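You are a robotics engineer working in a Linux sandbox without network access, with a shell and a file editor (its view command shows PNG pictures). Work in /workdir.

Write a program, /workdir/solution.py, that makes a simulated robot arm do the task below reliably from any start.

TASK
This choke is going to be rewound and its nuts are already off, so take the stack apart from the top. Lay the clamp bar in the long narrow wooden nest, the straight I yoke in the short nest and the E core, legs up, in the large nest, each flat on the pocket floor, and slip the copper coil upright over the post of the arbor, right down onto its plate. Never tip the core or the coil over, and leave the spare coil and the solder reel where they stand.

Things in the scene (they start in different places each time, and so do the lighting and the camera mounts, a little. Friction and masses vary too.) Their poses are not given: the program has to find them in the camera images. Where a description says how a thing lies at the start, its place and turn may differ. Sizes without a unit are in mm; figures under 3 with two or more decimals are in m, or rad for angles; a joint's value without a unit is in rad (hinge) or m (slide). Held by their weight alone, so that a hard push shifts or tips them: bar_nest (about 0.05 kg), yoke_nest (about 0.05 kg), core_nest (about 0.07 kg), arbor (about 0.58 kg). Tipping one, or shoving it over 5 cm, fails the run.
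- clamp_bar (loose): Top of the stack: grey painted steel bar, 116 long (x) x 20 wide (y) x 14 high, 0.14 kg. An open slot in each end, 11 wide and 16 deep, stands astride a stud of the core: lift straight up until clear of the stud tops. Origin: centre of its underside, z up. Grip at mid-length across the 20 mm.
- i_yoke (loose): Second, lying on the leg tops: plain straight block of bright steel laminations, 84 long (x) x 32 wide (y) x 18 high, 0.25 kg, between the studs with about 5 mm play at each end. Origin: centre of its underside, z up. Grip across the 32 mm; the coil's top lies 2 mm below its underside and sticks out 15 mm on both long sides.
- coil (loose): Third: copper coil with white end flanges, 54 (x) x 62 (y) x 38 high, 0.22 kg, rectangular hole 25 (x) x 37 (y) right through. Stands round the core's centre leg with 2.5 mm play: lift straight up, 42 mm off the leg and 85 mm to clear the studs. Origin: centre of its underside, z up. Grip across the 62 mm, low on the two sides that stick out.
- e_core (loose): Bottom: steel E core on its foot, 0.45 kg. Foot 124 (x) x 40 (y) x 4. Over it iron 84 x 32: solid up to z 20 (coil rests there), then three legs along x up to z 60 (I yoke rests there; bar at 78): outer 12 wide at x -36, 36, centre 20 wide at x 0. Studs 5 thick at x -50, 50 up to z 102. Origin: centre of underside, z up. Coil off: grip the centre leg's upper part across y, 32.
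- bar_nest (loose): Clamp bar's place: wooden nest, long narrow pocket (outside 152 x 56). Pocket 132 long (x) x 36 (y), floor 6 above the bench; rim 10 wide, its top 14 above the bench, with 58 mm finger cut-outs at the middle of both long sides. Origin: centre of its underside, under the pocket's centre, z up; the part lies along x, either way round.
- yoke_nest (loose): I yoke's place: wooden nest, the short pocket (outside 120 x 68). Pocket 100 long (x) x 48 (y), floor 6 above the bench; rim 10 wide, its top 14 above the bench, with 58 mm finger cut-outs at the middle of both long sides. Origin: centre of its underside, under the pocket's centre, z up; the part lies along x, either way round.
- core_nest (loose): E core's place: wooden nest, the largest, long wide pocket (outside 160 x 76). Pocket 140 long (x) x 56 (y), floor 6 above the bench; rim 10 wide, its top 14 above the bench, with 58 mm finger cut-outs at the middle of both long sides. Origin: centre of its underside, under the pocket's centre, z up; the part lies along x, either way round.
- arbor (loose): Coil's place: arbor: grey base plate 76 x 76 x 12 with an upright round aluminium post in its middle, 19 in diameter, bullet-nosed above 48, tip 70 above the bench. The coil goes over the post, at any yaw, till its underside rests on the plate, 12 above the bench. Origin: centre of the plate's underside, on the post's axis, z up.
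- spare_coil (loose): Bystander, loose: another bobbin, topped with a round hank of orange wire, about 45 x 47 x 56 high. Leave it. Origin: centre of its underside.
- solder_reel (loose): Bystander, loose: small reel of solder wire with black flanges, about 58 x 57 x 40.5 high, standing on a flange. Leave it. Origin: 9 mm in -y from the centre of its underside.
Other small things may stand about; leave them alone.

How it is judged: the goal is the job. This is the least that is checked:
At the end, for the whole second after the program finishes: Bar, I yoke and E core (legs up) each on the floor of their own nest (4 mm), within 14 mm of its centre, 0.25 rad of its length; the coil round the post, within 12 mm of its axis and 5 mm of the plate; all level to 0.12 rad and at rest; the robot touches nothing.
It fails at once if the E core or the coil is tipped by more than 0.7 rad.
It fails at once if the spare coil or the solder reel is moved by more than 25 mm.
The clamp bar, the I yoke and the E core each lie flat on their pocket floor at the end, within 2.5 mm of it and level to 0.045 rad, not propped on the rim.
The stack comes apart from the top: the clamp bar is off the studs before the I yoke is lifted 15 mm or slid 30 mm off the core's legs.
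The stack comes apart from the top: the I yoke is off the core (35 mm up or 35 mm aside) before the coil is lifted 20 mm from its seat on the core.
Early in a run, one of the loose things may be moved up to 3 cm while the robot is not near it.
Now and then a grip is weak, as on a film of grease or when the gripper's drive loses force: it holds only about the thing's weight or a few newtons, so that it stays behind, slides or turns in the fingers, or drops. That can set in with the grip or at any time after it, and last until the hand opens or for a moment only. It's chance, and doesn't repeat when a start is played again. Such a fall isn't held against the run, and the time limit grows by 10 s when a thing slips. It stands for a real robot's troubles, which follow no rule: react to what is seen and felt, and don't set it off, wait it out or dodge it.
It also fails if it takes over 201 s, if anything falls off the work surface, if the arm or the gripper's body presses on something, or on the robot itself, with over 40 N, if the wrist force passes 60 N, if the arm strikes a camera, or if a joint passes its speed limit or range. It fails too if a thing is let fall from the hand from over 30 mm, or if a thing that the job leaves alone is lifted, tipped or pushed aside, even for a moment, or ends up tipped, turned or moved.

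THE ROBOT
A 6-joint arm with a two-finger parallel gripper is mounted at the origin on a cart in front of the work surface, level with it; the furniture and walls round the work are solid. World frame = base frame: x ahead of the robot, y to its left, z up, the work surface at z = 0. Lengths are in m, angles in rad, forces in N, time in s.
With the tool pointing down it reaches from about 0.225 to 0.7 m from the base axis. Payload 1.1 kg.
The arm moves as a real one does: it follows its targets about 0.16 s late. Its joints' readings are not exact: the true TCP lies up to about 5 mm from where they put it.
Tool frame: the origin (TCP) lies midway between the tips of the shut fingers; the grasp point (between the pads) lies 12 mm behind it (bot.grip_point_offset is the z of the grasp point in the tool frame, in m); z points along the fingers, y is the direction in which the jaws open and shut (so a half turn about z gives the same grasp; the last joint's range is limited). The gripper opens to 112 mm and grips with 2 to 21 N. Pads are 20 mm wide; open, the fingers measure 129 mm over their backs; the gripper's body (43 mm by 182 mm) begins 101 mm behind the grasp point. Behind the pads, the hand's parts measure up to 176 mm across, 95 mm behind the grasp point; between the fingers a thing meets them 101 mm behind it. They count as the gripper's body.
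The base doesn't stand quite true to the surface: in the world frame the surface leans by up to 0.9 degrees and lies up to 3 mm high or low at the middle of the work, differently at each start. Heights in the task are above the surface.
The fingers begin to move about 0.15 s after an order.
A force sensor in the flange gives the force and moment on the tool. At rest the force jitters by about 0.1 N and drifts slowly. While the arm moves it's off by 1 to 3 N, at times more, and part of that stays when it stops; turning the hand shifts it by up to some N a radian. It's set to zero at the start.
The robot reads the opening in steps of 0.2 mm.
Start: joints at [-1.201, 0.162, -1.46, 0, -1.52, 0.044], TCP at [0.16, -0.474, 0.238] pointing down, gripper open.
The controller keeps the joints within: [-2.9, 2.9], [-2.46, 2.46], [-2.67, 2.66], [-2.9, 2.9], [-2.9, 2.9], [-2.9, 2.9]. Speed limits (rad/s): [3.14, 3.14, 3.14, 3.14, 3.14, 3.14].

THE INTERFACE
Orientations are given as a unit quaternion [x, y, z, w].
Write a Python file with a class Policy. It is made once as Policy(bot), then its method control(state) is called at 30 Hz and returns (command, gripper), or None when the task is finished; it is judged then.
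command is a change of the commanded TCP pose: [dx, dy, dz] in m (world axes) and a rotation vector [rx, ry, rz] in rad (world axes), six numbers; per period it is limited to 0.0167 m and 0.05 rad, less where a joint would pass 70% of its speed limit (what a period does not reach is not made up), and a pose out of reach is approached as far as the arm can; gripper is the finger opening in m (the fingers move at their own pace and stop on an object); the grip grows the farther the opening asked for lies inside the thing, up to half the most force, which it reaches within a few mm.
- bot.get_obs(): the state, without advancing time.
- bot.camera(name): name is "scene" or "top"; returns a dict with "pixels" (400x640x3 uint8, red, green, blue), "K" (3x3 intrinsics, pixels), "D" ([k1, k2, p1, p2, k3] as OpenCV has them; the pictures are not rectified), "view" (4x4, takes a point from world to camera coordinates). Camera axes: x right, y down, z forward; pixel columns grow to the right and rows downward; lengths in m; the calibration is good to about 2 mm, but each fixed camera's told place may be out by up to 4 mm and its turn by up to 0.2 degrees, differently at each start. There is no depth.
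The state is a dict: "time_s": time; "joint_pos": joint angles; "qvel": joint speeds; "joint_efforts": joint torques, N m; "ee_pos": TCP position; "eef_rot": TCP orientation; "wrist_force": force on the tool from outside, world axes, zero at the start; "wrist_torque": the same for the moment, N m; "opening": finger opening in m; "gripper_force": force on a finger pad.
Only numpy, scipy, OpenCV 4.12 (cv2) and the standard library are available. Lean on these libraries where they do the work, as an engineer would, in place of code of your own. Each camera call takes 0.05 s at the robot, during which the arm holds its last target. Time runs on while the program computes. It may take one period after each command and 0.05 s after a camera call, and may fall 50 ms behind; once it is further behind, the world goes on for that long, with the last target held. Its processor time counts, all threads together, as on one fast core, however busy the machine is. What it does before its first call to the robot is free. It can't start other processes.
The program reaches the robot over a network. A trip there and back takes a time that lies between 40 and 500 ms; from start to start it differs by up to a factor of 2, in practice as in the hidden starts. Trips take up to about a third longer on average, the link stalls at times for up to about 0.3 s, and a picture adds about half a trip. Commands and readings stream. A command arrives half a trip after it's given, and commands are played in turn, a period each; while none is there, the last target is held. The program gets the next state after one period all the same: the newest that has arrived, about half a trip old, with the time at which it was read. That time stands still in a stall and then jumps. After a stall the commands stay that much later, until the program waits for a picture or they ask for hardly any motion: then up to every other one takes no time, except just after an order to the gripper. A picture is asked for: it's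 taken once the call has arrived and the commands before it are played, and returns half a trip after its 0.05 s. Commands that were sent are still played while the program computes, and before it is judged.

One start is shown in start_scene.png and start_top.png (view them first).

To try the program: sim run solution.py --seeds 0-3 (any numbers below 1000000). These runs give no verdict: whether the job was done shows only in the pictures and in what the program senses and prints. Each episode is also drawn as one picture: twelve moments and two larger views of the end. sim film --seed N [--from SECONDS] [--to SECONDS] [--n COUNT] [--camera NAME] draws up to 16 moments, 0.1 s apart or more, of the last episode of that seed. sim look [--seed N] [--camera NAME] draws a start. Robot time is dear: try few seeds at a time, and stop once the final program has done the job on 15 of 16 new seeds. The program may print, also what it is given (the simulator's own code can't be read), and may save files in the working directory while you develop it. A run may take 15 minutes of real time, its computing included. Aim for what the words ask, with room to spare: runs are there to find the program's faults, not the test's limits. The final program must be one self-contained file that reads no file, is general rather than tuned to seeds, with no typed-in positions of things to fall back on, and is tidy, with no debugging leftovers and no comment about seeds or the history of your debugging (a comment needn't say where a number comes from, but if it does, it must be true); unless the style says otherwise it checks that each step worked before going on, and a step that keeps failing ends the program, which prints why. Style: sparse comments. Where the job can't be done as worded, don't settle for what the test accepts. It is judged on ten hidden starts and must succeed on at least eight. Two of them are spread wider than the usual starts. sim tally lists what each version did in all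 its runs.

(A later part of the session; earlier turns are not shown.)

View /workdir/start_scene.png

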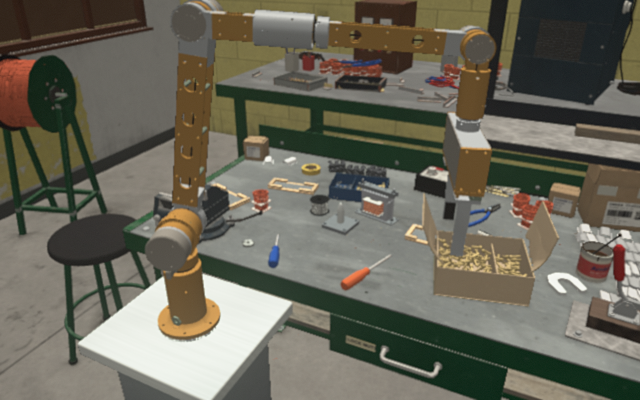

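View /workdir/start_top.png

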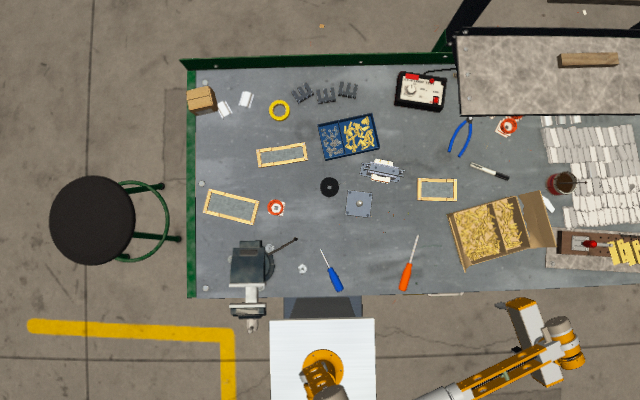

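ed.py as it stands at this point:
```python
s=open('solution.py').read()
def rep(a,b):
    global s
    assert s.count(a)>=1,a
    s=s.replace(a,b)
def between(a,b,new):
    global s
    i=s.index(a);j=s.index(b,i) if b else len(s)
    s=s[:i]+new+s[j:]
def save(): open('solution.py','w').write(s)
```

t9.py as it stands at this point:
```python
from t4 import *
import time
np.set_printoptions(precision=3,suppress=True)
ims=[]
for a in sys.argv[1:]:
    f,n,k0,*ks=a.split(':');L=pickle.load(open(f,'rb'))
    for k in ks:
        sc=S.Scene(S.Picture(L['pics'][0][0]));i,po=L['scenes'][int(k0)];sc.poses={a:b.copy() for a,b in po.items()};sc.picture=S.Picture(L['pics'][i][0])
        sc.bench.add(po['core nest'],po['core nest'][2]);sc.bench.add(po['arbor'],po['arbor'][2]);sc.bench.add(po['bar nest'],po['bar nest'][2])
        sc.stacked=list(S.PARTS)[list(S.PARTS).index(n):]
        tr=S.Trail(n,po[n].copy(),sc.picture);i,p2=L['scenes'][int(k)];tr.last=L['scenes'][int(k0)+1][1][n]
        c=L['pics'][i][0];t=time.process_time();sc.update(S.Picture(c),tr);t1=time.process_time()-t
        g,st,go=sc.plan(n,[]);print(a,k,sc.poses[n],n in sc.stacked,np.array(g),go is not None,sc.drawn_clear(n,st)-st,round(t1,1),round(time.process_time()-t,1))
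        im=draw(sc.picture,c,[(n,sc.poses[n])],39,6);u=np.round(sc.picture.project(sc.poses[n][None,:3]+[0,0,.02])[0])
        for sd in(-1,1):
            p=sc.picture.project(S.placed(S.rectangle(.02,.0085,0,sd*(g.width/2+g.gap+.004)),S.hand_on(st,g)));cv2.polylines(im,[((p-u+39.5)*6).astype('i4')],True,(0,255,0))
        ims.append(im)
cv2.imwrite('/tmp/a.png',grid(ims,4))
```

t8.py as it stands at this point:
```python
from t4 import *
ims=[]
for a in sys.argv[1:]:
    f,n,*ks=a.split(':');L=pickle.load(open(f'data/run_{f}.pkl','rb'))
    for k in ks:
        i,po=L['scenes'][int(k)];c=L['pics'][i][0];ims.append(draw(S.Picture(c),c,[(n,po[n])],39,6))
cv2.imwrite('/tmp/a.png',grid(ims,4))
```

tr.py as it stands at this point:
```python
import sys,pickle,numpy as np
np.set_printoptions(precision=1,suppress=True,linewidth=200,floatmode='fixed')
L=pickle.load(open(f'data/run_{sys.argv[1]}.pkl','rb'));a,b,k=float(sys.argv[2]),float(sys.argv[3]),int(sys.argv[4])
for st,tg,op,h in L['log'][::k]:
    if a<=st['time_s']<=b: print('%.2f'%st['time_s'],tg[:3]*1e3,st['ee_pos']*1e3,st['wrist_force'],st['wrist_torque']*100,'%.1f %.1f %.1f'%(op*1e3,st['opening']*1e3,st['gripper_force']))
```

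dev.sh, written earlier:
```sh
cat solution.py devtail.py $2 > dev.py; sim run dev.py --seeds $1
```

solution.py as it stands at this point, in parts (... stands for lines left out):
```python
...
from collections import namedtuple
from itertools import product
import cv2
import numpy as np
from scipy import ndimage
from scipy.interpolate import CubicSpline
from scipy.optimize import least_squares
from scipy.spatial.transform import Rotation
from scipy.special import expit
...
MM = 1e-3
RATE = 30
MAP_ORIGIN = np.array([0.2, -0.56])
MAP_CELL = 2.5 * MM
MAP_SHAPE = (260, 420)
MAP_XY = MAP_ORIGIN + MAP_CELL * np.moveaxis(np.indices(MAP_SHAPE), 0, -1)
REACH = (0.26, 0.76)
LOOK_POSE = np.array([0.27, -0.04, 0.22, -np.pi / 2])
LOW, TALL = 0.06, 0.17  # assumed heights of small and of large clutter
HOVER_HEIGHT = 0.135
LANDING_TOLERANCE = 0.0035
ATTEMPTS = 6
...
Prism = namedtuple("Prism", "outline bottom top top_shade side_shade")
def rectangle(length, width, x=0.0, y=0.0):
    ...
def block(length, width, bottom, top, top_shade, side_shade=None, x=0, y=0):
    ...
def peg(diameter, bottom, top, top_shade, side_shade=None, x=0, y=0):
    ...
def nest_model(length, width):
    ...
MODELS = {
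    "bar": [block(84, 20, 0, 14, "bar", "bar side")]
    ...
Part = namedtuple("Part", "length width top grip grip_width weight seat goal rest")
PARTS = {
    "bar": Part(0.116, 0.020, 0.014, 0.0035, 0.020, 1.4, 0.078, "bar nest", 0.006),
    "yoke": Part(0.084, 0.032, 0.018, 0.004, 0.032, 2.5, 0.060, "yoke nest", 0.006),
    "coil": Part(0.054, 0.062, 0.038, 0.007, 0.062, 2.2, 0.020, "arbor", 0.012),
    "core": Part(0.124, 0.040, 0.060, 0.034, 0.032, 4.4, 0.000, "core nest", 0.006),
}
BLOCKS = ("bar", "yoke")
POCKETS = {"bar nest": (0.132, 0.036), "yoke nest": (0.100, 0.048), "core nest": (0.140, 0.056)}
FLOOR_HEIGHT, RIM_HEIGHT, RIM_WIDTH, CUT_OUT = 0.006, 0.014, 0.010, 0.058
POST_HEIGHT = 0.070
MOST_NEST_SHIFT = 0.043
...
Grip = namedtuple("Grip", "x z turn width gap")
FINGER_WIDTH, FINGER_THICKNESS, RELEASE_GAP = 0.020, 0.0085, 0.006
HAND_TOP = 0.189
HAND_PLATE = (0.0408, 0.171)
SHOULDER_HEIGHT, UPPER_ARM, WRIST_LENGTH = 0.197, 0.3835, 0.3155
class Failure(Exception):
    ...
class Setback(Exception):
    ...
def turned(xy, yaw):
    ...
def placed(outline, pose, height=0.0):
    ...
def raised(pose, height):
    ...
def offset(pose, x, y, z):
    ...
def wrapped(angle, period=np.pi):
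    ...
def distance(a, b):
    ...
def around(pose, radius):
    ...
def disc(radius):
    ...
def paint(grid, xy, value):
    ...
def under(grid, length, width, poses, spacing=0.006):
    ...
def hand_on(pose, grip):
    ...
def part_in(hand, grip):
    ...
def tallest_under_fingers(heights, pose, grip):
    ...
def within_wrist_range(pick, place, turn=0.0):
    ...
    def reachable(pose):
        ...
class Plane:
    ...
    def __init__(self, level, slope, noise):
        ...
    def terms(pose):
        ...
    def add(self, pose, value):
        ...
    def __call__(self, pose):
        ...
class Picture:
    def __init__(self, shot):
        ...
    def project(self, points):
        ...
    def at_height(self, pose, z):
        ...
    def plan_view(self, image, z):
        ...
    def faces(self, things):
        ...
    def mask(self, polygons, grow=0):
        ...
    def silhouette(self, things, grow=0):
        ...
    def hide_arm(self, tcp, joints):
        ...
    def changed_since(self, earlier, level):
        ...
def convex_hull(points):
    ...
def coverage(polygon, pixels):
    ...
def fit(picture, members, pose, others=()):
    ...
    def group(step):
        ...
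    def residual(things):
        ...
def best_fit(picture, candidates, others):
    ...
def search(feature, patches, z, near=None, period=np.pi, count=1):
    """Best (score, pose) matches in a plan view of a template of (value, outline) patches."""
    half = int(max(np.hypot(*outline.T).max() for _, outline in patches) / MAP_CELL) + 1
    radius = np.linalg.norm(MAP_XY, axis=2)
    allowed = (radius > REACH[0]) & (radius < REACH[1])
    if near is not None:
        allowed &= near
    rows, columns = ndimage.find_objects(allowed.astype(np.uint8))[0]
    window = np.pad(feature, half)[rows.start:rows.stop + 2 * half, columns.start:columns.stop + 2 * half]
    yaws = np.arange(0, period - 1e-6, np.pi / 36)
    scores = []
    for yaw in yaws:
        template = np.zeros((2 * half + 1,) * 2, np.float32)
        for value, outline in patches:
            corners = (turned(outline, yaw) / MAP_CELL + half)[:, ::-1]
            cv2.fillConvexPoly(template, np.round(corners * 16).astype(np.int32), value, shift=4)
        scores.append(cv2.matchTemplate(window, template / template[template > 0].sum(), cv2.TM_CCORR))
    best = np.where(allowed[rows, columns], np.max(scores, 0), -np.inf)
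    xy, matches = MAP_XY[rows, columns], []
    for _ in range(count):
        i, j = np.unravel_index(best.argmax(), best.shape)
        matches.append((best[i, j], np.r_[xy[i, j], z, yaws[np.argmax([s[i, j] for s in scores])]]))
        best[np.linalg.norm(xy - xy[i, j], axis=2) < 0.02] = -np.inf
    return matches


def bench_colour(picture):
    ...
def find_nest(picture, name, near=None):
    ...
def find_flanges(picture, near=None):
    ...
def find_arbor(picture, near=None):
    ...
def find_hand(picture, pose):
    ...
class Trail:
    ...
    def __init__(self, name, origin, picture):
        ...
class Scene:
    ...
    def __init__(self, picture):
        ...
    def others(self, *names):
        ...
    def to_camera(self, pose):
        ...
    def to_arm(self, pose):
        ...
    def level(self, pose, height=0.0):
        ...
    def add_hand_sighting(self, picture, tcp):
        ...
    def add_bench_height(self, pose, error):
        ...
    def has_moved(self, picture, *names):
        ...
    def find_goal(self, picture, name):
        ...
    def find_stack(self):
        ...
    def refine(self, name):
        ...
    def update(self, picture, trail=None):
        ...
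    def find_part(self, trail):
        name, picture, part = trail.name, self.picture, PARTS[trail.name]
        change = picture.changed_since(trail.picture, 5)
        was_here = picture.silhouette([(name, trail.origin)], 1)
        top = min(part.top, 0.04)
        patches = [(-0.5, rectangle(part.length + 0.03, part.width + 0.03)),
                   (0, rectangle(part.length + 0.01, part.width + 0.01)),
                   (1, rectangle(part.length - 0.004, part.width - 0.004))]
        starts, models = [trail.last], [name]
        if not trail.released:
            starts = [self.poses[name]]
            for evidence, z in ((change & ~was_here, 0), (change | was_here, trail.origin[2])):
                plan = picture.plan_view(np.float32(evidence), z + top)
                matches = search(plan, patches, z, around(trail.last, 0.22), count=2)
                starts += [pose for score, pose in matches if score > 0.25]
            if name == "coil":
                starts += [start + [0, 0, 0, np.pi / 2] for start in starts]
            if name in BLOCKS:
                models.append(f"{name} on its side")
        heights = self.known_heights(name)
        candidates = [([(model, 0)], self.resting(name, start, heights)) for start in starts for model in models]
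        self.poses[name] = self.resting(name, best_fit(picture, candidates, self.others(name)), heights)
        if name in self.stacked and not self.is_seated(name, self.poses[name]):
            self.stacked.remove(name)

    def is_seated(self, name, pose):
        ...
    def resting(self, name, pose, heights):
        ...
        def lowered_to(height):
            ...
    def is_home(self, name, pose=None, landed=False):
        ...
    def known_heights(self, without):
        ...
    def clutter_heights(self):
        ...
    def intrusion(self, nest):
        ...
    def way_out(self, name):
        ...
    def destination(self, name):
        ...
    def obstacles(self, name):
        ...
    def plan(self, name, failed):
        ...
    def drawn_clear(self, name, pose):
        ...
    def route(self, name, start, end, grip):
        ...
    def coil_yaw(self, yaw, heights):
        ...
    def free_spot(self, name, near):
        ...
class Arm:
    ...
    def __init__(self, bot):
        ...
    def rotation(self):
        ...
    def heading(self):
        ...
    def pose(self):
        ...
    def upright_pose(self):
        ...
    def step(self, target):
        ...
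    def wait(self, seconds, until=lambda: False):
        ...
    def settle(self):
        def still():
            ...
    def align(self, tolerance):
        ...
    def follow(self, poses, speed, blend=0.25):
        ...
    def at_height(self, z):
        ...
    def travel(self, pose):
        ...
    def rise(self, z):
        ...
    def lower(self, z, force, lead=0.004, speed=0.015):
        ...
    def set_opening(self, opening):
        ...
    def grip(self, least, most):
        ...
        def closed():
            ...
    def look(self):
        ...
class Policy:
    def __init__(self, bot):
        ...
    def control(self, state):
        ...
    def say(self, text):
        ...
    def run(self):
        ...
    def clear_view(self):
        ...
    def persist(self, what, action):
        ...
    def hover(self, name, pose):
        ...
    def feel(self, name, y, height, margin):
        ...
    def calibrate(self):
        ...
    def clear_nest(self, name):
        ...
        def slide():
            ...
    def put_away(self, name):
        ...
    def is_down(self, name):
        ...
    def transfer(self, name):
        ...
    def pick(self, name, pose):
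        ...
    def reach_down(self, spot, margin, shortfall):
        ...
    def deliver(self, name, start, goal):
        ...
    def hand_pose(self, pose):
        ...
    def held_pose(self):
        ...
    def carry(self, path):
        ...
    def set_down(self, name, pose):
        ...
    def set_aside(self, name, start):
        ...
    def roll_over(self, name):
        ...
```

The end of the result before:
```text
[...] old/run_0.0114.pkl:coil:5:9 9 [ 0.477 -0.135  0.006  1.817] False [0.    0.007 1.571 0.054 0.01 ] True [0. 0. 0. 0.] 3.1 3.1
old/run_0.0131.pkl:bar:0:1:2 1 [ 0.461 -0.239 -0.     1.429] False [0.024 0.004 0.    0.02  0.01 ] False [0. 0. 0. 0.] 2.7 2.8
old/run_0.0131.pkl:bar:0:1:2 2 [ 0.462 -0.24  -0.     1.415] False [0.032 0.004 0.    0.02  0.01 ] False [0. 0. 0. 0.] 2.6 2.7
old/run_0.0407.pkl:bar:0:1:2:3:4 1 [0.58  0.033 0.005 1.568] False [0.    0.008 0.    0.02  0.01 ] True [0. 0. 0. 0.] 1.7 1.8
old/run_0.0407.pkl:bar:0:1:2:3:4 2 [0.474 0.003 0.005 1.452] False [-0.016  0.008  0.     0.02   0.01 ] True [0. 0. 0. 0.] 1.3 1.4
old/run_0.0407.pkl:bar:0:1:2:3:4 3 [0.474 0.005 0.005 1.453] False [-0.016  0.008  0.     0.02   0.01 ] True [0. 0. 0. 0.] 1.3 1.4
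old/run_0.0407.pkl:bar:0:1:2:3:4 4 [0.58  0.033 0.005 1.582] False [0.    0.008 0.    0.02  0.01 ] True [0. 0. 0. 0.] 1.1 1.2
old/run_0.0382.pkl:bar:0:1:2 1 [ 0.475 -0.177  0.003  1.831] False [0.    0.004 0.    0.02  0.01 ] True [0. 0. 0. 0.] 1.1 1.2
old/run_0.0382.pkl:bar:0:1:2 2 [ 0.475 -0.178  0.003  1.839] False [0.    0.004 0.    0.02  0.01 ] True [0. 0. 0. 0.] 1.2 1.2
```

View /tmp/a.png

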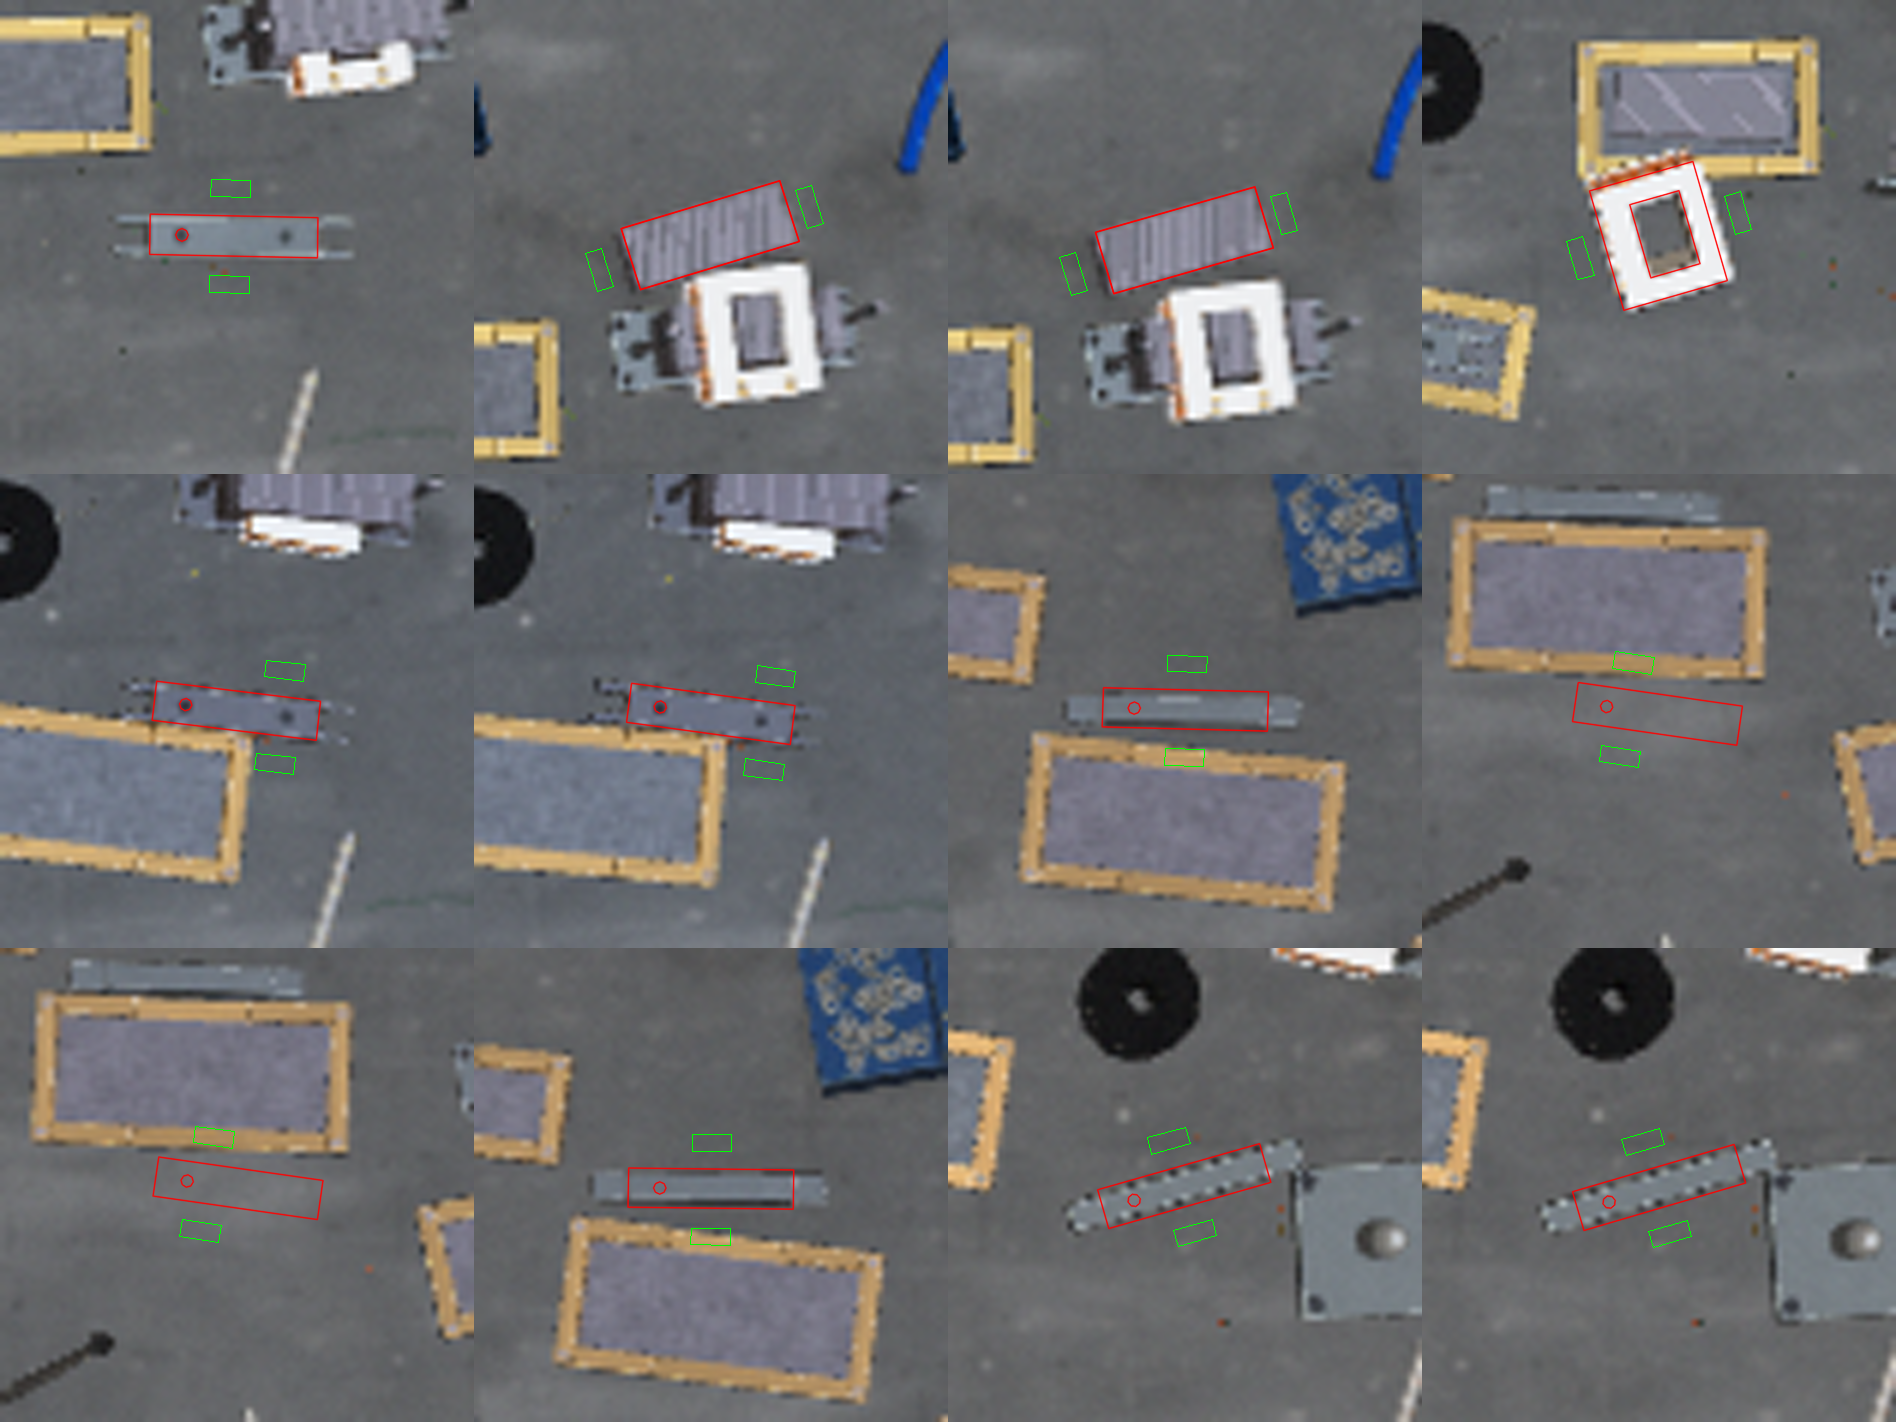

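```bash
cd /workdir; python3 - <<'E'
from ed import *
rep("for evidence, z in ((change & ~was_here, 0), (change | was_here, trail.origin[2])):","for evidence, z, count in ((change & ~was_here, 0, 3), (change | was_here, trail.origin[2], 2)):")
rep("around(trail.last, 0.22), count=2)","around(trail.last, 0.22), count=count)")
rep("axis=2) < 0.02] = -np.inf","axis=2) < 0.035] = -np.inf")
save()
E
OMP_NUM_THREADS=1 python3 t9.py old/run_0.0407.pkl:bar:0:2:3
sed "s/^WHICH=.*/WHICH=('bar','core')/" inj.py > inj1.py; sed "s/^WHICH=.*/WHICH=('yoke','coil')/" inj.py > inj2.py; sh dev.sh 6,7,9,10 inj1.py;  sh dev.sh 4,11,12,14 inj2.py
```

```text
old/run_0.0407.pkl:bar:0:2:3 2 [0.58  0.034 0.005 1.561] False [0.    0.008 0.    0.02  0.01 ] True [0. 0. 0. 0.] 2.1 2.2
old/run_0.0407.pkl:bar:0:2:3 3 [0.58  0.034 0.005 1.561] False [0.    0.008 0.    0.02  0.01 ] True [0. 0. 0. 0.] 2.1 2.3
seed 6: ran (178.07 s, 10.64 s of it while the program computed)
  peaks (forces smoothed over 0.04 s; joint_speed as a share of its limit): {'wrist_N': 10.08, 'joint_speed': 0.4}
  printed:
          bench [ 0.542 -0.168] err 5.4 pred 0.0
          moved bar nest 19.7 [0.627 0.185 0.005 1.467]
          bench [0.627 0.185] err 1.1 pred 4.5
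       INJECT 28.9 [ 0.545 -0.167  0.126 -1.388]
      29.6 s  bar: it slipped out of the fingers
    id 0.0407
          moved bar 2.3 [ 0.542 -0.167  0.083  1.74 ]
      32.9 s  the bar is not in place
          bench [0.626 0.185] err 0.0 pred 5.5
          moved bar 359.5 [ 0.627  0.183  0.012 -1.669]
      54.5 s  the bar is in place, 1.7 mm off centre
          bench [ 0.447 -0.151] err 0.7 pred 5.2
          moved yoke 93.9 [ 0.448 -0.153  0.012 -1.337]
      72.9 s  the yoke is in place, 2.5 mm off centre
          bench [0.467 0.191] err 1.4 pred 5.7
          moved coil 364.2 [ 0.47   0.189  0.018 -0.878]
      99.9 s  the coil is in place, 2.6 mm off centre
       INJECT 111.9 [ 0.524  0.032  0.082 -1.649]
     112.7 s  core: it slipped out of the fingers
          moved core nest 11.7 [0.511 0.033 0.006 1.496]
          moved core 217.2 [0.457 0.033 0.006 1.474]
     116.1 s  the core is not in place
     125.0 s  core: the fingers closed to 45 mm
          moved core nest 2.3 [0.508 0.033 0.006 1.482]
          moved core 4.0 [0.455 0.036 0.006 1.478]
     128.0 s  the core is not in place
     136.8 s  core: the fingers closed to 46 mm
     139.9 s  the core is not in place
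     148.8 s  core: the fingers closed to 46 mm
          moved core nest 2.9 [0.504 0.033 0.006 1.478]
          moved core 2.9 [0.451 0.036 0.006 1.474]
     151.9 s  the core is not in place
     160.6 s  core: the fingers closed to 46 mm
          moved core nest 2.3 [0.501 0.033 0.006 1.479]
          moved core 2.3 [0.448 0.036 0.006 1.475]
     163.6 s  the core is not in place
     172.1 s  core: the fingers closed to 46 mm
     175.3 s  the core is not in place
     175.3 s  giving up: the core is not in place after 6 attempts
seed 7: ran (149.4 s, 6.02 s of it while the program computed)
  peaks (forces smoothed over 0.04 s; joint_speed as a share of its limit): {'wrist_N': 9.22, 'joint_speed': 0.4}
  printed:
          bench [ 0.611 -0.256] err 3.2 pred 0.0
          moved core nest 24.2 [ 0.525 -0.009  0.003  1.399]
          bench [0.532 0.307] err 7.2 pred 2.1
       INJECT 30.8 [ 0.555 -0.216  0.1   -1.768]
      31.6 s  bar: it slipped out of the fingers
    id 0.0382
          moved bar 105.6 [ 0.511 -0.218  0.004  1.975]
      35.2 s  the bar is not in place
          moved bar 373.1 [ 0.631  0.135  0.013 -1.355]
      58.0 s  the bar is in place, 1.0 mm off centre
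          bench [0.53  0.304] err 0.5 pred 8.8
          moved yoke 565.2 [ 0.529  0.303  0.015 -1.73 ]
      81.3 s  the yoke is in place, 1.9 mm off centre
          bench [ 0.447 -0.272] err -1.8 pred 3.3
          moved coil 165.8 [ 0.447 -0.273  0.014 -1.807]
     107.8 s  the coil is in place, 0.8 mm off centre
       INJECT 118.9 [ 0.609 -0.256  0.125 -1.809]
     119.7 s  core: it slipped out of the fingers
          moved core 18.6 [ 0.618 -0.273  0.003  1.316]
     123.4 s  the core is not in place
          moved core 279.3 [ 0.526 -0.009  0.011 -1.731]
     147.4 s  the core is in place, 1.1 mm off centre
     147.4 s  done
seed 9: ran (159.19 s, 5.09 s of it while the program computed)
  peaks (forces smoothed over 0.04 s; joint_speed as a share of its limit): {'wrist_N': 11.0, 'joint_speed': 0.4}
  printed:
          bench [ 0.614 -0.297] err 3.9 pred 0.0
          moved yoke nest 23.1 [0.529 0.329 0.002 1.571]
          bench [0.529 0.329] err -0.8 pred 2.3
       INJECT 34.3 [ 0.487 -0.016  0.036 -1.525]
      35.4 s  bar: it slipped out of the fingers
    id 0.0111
          moved bar 312.9 [ 0.489 -0.01   0.009  1.616]
      45.7 s  the top of the bar is 4.5 mm from its proper height
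      48.2 s  the bar is not in place
          moved bar 7.7 [ 0.494 -0.004  0.009 -1.518]
      65.7 s  the bar is in place, 1.1 mm off centre
          bench [0.53 0.33] err -0.2 pred 1.5
          moved yoke 631.8 [ 0.531  0.33   0.007 -1.59 ]
      89.4 s  the yoke is in place, 1.5 mm off centre
          bench [0.64  0.114] err -1.1 pred 2.2
          moved coil 409.7 [ 0.641  0.113  0.014 -1.253]
     120.5 s  the coil is in place, 1.5 mm off centre
     131.2 s  core: it slipped out of the fingers
     135.6 s  the core is not in place
          moved core 168.3 [ 0.449 -0.257  0.01  -1.271]
     157.3 s  the core is in place, 1.7 mm off centre
     157.3 s  done
seed 10: ran (122.51 s, 13.55 s of it while the program computed)
  peaks (forces smoothed over 0.04 s; joint_speed as a share of its limit): {'wrist_N': 12.93, 'joint_speed': 0.41}
  printed:
          bench [ 0.53  -0.193] err 4.1 pred 0.0
          moved core nest 17.2 [0.617 0.183 0.003 1.346]
          bench [0.466 0.24 ] err 3.8 pred 3.2
       INJECT 26.5 [ 0.428 -0.124  0.052 -1.333]
      27.3 s  bar: it slipped out of the fingers
    id 0.0274
          moved bar 112.9 [ 0.452 -0.112  0.005  1.786]
      30.4 s  the bar is not in place
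      39.3 s  the bar lies on its side; setting it down on free bench
          moved bar 20.9 [ 0.432 -0.107  0.005  1.771]
      51.2 s  the bar is not in place
      59.4 s  the bar lies on its side; setting it down on free bench
          moved bar 2.6 [ 0.434 -0.109  0.005  1.747]
      69.3 s  the bar is not in place
      77.4 s  the bar lies on its side; setting it down on free bench
      87.3 s  the bar is not in place
      96.1 s  the bar lies on its side; setting it down on free bench
     106.1 s  the bar is not in place
     114.2 s  the bar lies on its side; setting it down on free bench
     116.1 s  bar: it slipped out of the fingers
          moved bar 7.9 [ 0.426 -0.11   0.005  1.701]
     119.2 s  the bar is not in place
     119.2 s  giving up: the bar is not in place after 6 attempts
seed 6 drawn, picture: /workdir/pics/film_39_6.png
seed 7 drawn, picture: /workdir/pics/film_39_7.png
seed 9 drawn, picture: /workdir/pics/film_39_9.png
seed 10 drawn, picture: /workdir/pics/film_39_10.png
4 run
seed 4: ran (132.92 s, 5.72 s of it while the program computed)
  peaks (forces smoothed over 0.04 s; joint_speed as a share of its limit): {'wrist_N': 11.62, 'joint_speed': 0.4}
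  printed:
          bench [ 0.563 -0.31 ] err 7.3 pred 0.0
          moved bar nest 18.2 [0.432 0.008 0.006 1.358]
          bench [0.541 0.259] err 1.2 pred 4.5
          bench [0.432 0.008] err 0.3 pred 6.2
          moved bar 341.0 [ 0.432  0.006  0.012 -1.784]
      38.4 s  the bar is in place, 1.1 mm off centre
    id 0.0114
       INJECT 48.9 [ 0.469 -0.253  0.055 -1.528]
      49.6 s  yoke: it slipped out of the fingers
          moved yoke 130.3 [ 0.459 -0.232  0.007  1.297]
      53.0 s  the yoke is not in place
          moved yoke 110.0 [ 0.54  -0.158  0.013 -1.58 ]
      72.5 s  the yoke is in place, 1.9 mm off centre
       INJECT 87.1 [ 0.672  0.119  0.114 -1.482]
      87.8 s  coil: it slipped out of the fingers
          moved arbor 2.2 [0.691 0.131 0.006 1.481]
          moved coil 456.7 [0.699 0.127 0.018 1.49 ]
     103.8 s  the top of the coil is -0.8 mm from its proper height
     107.6 s  the coil is in place, 8.4 mm off centre
          bench [0.543 0.259] err -0.1 pred 5.6
          moved core 565.5 [ 0.543  0.258  0.012 -1.855]
     131.0 s  the core is in place, 1.5 mm off centre
     131.0 s  done
seed 11: ran (147.32 s, 6.03 s of it while the program computed)
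  peaks (forces smoothed over 0.04 s; joint_speed as a share of its limit): {'wrist_N': 10.11, 'joint_speed': 0.4}
  printed:
          bench [ 0.612 -0.28 ] err 3.1 pred 0.0
          moved bar nest 21.6 [0.519 0.272 0.002 1.335]
          bench [0.519 0.272] err -2.6 pred 2.0
          bench [0.519 0.273] err -0.3 pred -0.5
          moved bar 557.6 [ 0.515  0.27   0.005 -1.806]
      43.5 s  the bar is in place, 5.1 mm off centre
    id 0.0234
       INJECT 54.8 [ 0.483 -0.087  0.038 -1.689]
      55.7 s  yoke: it slipped out of the fingers
          moved yoke 238.4 [ 0.474 -0.085  0.016  1.387]
      59.9 s  the yoke is not in place
          moved yoke 266.0 [ 0.623  0.136  0.006 -1.559]
      79.8 s  the yoke is in place, 0.5 mm off centre
       INJECT 92.1 [ 0.544 -0.278  0.138 -1.79 ]
      92.8 s  coil: it slipped out of the fingers
          moved coil 78.0 [ 5.340e-01 -2.760e-01  3.000e-03  4.386e+00]
          moved core 2.3 [ 0.61  -0.279  0.003  1.354]
      96.4 s  the coil is not in place
          moved coil 83.6 [ 0.451 -0.276  0.015 -1.891]
     123.1 s  the coil is in place, 4.5 mm off centre
          bench [ 0.502 -0.012] err -0.9 pred 1.1
          moved core 287.0 [ 0.502 -0.013  0.007 -1.868]
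     145.4 s  the core is in place, 0.9 mm off centre
     145.4 s  done
seed 12: ran (123.73 s, 7.13 s of it while the program computed)
  peaks (forces smoothed over 0.04 s; joint_speed as a share of its limit): {'wrist_N': 11.42, 'joint_speed': 0.41}
  printed:
          bench [ 0.496 -0.2  ] err 5.9 pred 0.0
          moved yoke nest 22.2 [ 0.404 -0.183  0.006  1.593]
          bench [0.507 0.26 ] err -1.9 pred 4.5
          bench [0.507 0.261] err -0.4 pred 2.7
          moved bar 458.4 [ 0.506  0.259  0.009 -1.825]
      38.2 s  the bar is in place, 2.1 mm off centre
    id 0.0409
       INJECT 46.1 [ 0.498 -0.205  0.111 -1.161]
      46.8 s  yoke: it slipped out of the fingers
          moved yoke 23.9 [ 0.475 -0.21   0.066  1.969]
      50.2 s  the yoke is not in place
          moved yoke 74.8 [ 0.404 -0.184  0.011 -1.545]
      69.5 s  the yoke is in place, 0.7 mm off centre
       INJECT 83.5 [ 0.625  0.161  0.112 -1.152]
      84.2 s  coil: it slipped out of the fingers
          moved coil 388.2 [0.621 0.169 0.015 1.45 ]
      99.1 s  the top of the coil is 1.3 mm from its proper height
     102.5 s  the coil is in place, 3.4 mm off centre
          bench [0.497 0.069] err -0.3 pred 3.8
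          moved core 269.0 [ 0.497  0.069  0.01  -1.771]
     121.7 s  the core is in place, 0.4 mm off centre
     121.7 s  done
seed 14: ran (128.84 s, 8.87 s of it while the program computed)
  peaks (forces smoothed over 0.04 s; joint_speed as a share of its limit): {'wrist_N': 21.09, 'joint_speed': 0.42}
  printed:
          bench [ 0.623 -0.289] err 6.3 pred 0.0
          moved core nest 15.3 [0.626 0.136 0.005 1.814]
          bench [0.537 0.295] err -1.9 pred 3.8
          bench [ 0.492 -0.008] err -1.3 pred 4.0
          moved bar 305.9 [ 0.49  -0.01   0.009 -1.424]
      40.2 s  the bar is in place, 2.6 mm off centre
    id 0.0044
       INJECT 50.3 [ 0.58  -0.266  0.127 -1.294]
      51.0 s  yoke: it slipped out of the fingers
          moved yoke 112.9 [ 0.512 -0.261  0.005  1.597]
      54.5 s  the yoke is not in place
      63.5 s  the yoke lies awkwardly; setting it down on free bench
          moved yoke 101.7 [ 0.534 -0.36   0.006 -1.531]
      73.1 s  the yoke is not in place
      80.9 s  yoke: a finger came down on something
      84.5 s  the yoke is not in place
      93.2 s  yoke: a finger came down on something
      96.7 s  the yoke is not in place
     104.7 s  yoke: a finger came down on something
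     108.3 s  the yoke is not in place
     117.6 s  the yoke lies awkwardly; setting it down on free bench
          moved yoke 2.3 [ 0.536 -0.36   0.006 -1.524]
     126.6 s  the yoke is not in place
     126.6 s  giving up: the yoke is not in place after 6 attempts
seed 4 drawn, picture: /workdir/pics/film_43_4.png
seed 11 drawn, picture: /workdir/pics/film_43_11.png
seed 12 drawn, picture: /workdir/pics/film_43_12.png
seed 14 drawn, picture: /workdir/pics/film_43_14.png
4 run
```

```bash
cd /workdir; python3 t8.py 0.0407:core:5 0.0274:bar:1:2:3 0.0044:yoke:2:3:4:6 0.0234:bar:1 0.0234:coil:4:5 0.0111:bar:1;  python3 tr.py 0.0274 44 48.5 3; cp /tmp/a.png /tmp/c.png; python3 -c "
import cv2,numpy as np
a=[cv2.imread('pics/film_%s.png'%i)[675:,600:][170:330,250:450] for i in('39_6','39_10','43_14')]
cv2.imwrite('/tmp/b.png',cv2.resize(np.hstack(a),None,fx=3.2,fy=3.2,interpolation=cv2.INTER_CUBIC))"
```

View /tmp/c.png

View /tmp/b.png

```text
44.02 [ 422.5 -114.1   18.6] [ 423.3 -114.6   19.1] [ 0.2  0.2 -1.1] [2.6 0.6 0.3] 2.0 13.9 10.5
44.13 [ 422.5 -114.1   17.1] [ 423.3 -114.6   19.0] [ 0.3  0.0 -0.9] [3.3 0.1 1.3] 2.0 13.9 10.5
44.23 [ 422.5 -114.1   15.6] [ 423.2 -114.6   19.0] [ 0.1 -0.2 -0.8] [1.4 0.6 1.4] 2.0 13.9 10.5
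44.33 [ 422.5 -114.1   14.7] [ 423.3 -114.6   18.7] [ 0.1 -0.3 -1.0] [ 1.3 -1.0 -0.2] 2.0 13.9 10.5
44.43 [ 422.5 -114.1   13.6] [ 423.2 -114.6   17.6] [ 0.0 -0.4 -1.1] [ 0.4  0.3 -0.7] 2.0 13.9 10.5
44.53 [ 422.5 -114.1   12.2] [ 423.2 -114.6   16.2] [-0.2 -0.0 -1.2] [ 1.7 -0.4  1.3] 2.0 13.9 10.5
44.63 [ 422.5 -114.1   11.0] [ 423.1 -114.5   15.0] [-0.2  0.3 -0.8] [ 0.9 -2.2  0.8] 2.0 13.9 10.5
44.73 [ 422.5 -114.1   10.0] [ 423.2 -114.6   14.0] [-0.1  0.1 -0.9] [ 0.6 -1.3 -1.3] 2.0 13.9 10.5
44.83 [ 422.5 -114.1    8.7] [ 423.2 -114.6   12.7] [ 0.6 -0.0 -0.6] [1.7 0.8 0.1] 2.0 13.9 10.5
44.93 [ 422.5 -114.1    7.5] [ 423.1 -114.6   11.5] [-0.0  0.2 -1.0] [3.3 0.5 0.9] 2.0 13.9 10.5
45.03 [ 422.5 -114.1    6.4] [ 423.2 -114.6   10.4] [-0.0  0.3 -1.1] [ 2.9  0.5 -1.4] 2.0 13.9 10.5
45.13 [ 422.5 -114.1    5.2] [ 423.2 -114.6    9.2] [ 0.5  0.8 -1.4] [-0.9  0.9 -2.5] 2.0 13.9 10.5
45.23 [ 422.5 -114.1    4.3] [ 423.3 -114.6    8.2] [-0.4  0.6  0.5] [4.6 5.5 0.1] 2.0 13.9 10.5
45.33 [ 422.5 -114.1    4.3] [ 423.8 -114.8    8.1] [-1.4  0.5  4.0] [ 5.2 25.2 -1.1] 2.0 13.9 10.5
45.43 [ 422.5 -114.1    5.0] [ 424.4 -115.0    7.3] [-1.1  0.4  4.1] [ 0.9 24.6  0.2] 2.0 13.9 10.5
45.52 [ 422.5 -114.1    7.1] [ 424.4 -115.2    6.1] [-0.6  0.1  4.4] [ 2.8 15.0 -0.1] 2.0 13.9 10.5
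45.63 [ 422.5 -114.1    8.8] [ 424.4 -115.3    5.3] [-0.1  0.1  3.7] [-1.6  5.4  1.0] 2.0 13.9 10.5
45.73 [ 422.5 -114.1    9.1] [ 424.4 -115.3    5.3] [-0.1 -0.0  3.4] [-2.5 -0.8  0.2] 2.0 13.9 10.5
45.83 [ 422.5 -114.1    9.1] [ 424.4 -115.3    5.3] [-0.1  0.1  3.2] [-2.1 -0.1 -0.2] 25.9 13.9 10.5
45.93 [ 422.5 -114.1    9.1] [ 422.9 -114.8    5.3] [-0.2  0.1 -0.2] [-2.1 -2.9  1.8] 25.9 13.9 10.5
46.03 [ 422.5 -114.1    9.1] [ 421.4 -114.2    5.6] [-0.3  0.2 -0.7] [ 1.5 -2.1  0.5] 25.9 13.9 10.5
46.13 [ 422.5 -114.1    9.1] [ 420.0 -114.0    6.6] [-0.1 -0.0  0.1] [-0.6 -0.4 -0.9] 25.9 16.8 0.0
46.23 [ 422.5 -114.1    9.1] [ 420.5 -114.1    7.2] [ 0.1 -0.2  0.2] [ 1.3 -1.4 -0.5] 50.0 24.3 0.0
46.33 [ 422.5 -114.1    9.1] [ 420.9 -114.2    7.6] [ 0.1 -0.4  0.3] [ 1.6 -0.7  0.1] 50.0 25.7 0.0
46.43 [ 422.5 -114.1    9.1] [ 421.2 -114.2    7.9] [ 0.2 -0.0  0.0] [ 1.1 -0.3  0.6] 50.0 26.0 0.0
46.53 [ 422.5 -114.1    9.1] [ 421.7 -114.3    8.2] [-0.2 -0.3 -0.2] [-0.2 -3.2  0.8] 50.0 26.0 0.0
46.62 [ 422.5 -114.1    9.1] [ 422.2 -114.5    8.6] [ 0.0  0.1 -0.3] [-0.8 -3.0  0.9] 50.0 31.4 0.0
46.73 [ 422.5 -114.1    9.1] [ 422.7 -114.5    8.8] [ 0.3  0.1 -0.0] [ 0.4 -1.3 -0.3] 50.0 44.6 0.0
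46.83 [ 422.6 -114.1    9.2] [ 422.9 -114.6    8.9] [ 0.1  0.3 -0.2] [-0.2 -1.4 -0.5] 50.0 49.3 0.0
46.93 [ 423.0 -114.0    9.4] [ 423.0 -114.6    8.9] [ 0.1  0.2 -0.2] [-1.6 -0.4  0.6] 50.0 50.0 0.0
47.02 [ 424.2 -113.8   10.2] [ 423.1 -114.6    9.0] [-0.0  0.2 -0.3] [-0.6 -2.5  0.6] 50.0 50.0 0.0
47.13 [ 426.3 -113.3   11.5] [ 423.1 -114.6    9.0] [-0.1  0.3 -0.6] [ 0.7 -0.1 -1.5] 50.0 50.0 0.0
47.23 [ 429.3 -112.7   13.3] [ 423.6 -114.6    9.3] [-0.6  0.5 -0.3] [ 0.7 -0.3 -1.0] 50.0 50.0 0.0
47.33 [ 432.4 -112.0   15.2] [ 424.6 -114.5   10.2] [-0.9 -0.1 -0.0] [-1.1 -3.4  0.6] 50.0 50.0 0.0
47.43 [ 435.1 -111.4   16.9] [ 426.7 -114.1   12.1] [-0.3 -0.2 -0.2] [ 1.6 -3.5  0.9] 50.0 50.0 0.0
47.53 [ 437.0 -111.0   18.0] [ 429.2 -113.6   13.6] [-0.2  0.1 -0.6] [ 0.2 -1.3  0.8] 50.0 50.0 0.0
47.63 [ 437.9 -110.8   18.6] [ 431.9 -112.9   15.0] [-0.2  0.8  0.0] [ 3.1 -1.3  0.6] 50.0 50.0 0.0
47.73 [ 438.1 -110.7   18.7] [ 434.6 -112.2   16.4] [-0.8  0.1 -0.1] [ 0.1 -2.1  1.2] 50.0 50.0 0.0
47.83 [ 438.1 -110.7   18.7] [ 436.7 -111.7   17.5] [-0.7  0.1 -0.0] [-0.7 -3.8  1.7] 50.0 50.0 0.0
47.93 [ 438.1 -110.7   18.7] [ 438.0 -111.4   18.1] [-1.0  0.4 -0.2] [-2.8 -3.8 -1.0] 50.0 50.0 0.0
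48.02 [ 438.6 -110.6   19.0] [ 438.3 -111.3   18.3] [-1.0 -0.1 -0.4] [-4.6 -0.9  1.3] 50.0 50.0 0.1
48.12 [ 441.5 -110.0   20.7] [ 438.3 -111.3   18.3] [-1.0  0.1 -0.7] [-0.8  1.6  1.2] 50.0 50.0 0.1
48.23 [ 445.0 -109.2   22.6] [ 438.4 -111.3   18.3] [-0.9  0.3 -0.9] [-1.3 -0.1  0.5] 50.0 50.0 0.1
48.33 [ 448.5 -108.5   24.2] [ 438.7 -111.2   18.5] [-0.9  0.2 -0.6] [-1.1  3.2  1.0] 50.0 50.0 0.1
48.43 [ 452.3 -107.6   25.1] [ 440.6 -111.2   19.6] [-1.4  0.6 -0.7] [-0.1  2.3  2.6] 50.0 50.0 0.1
```

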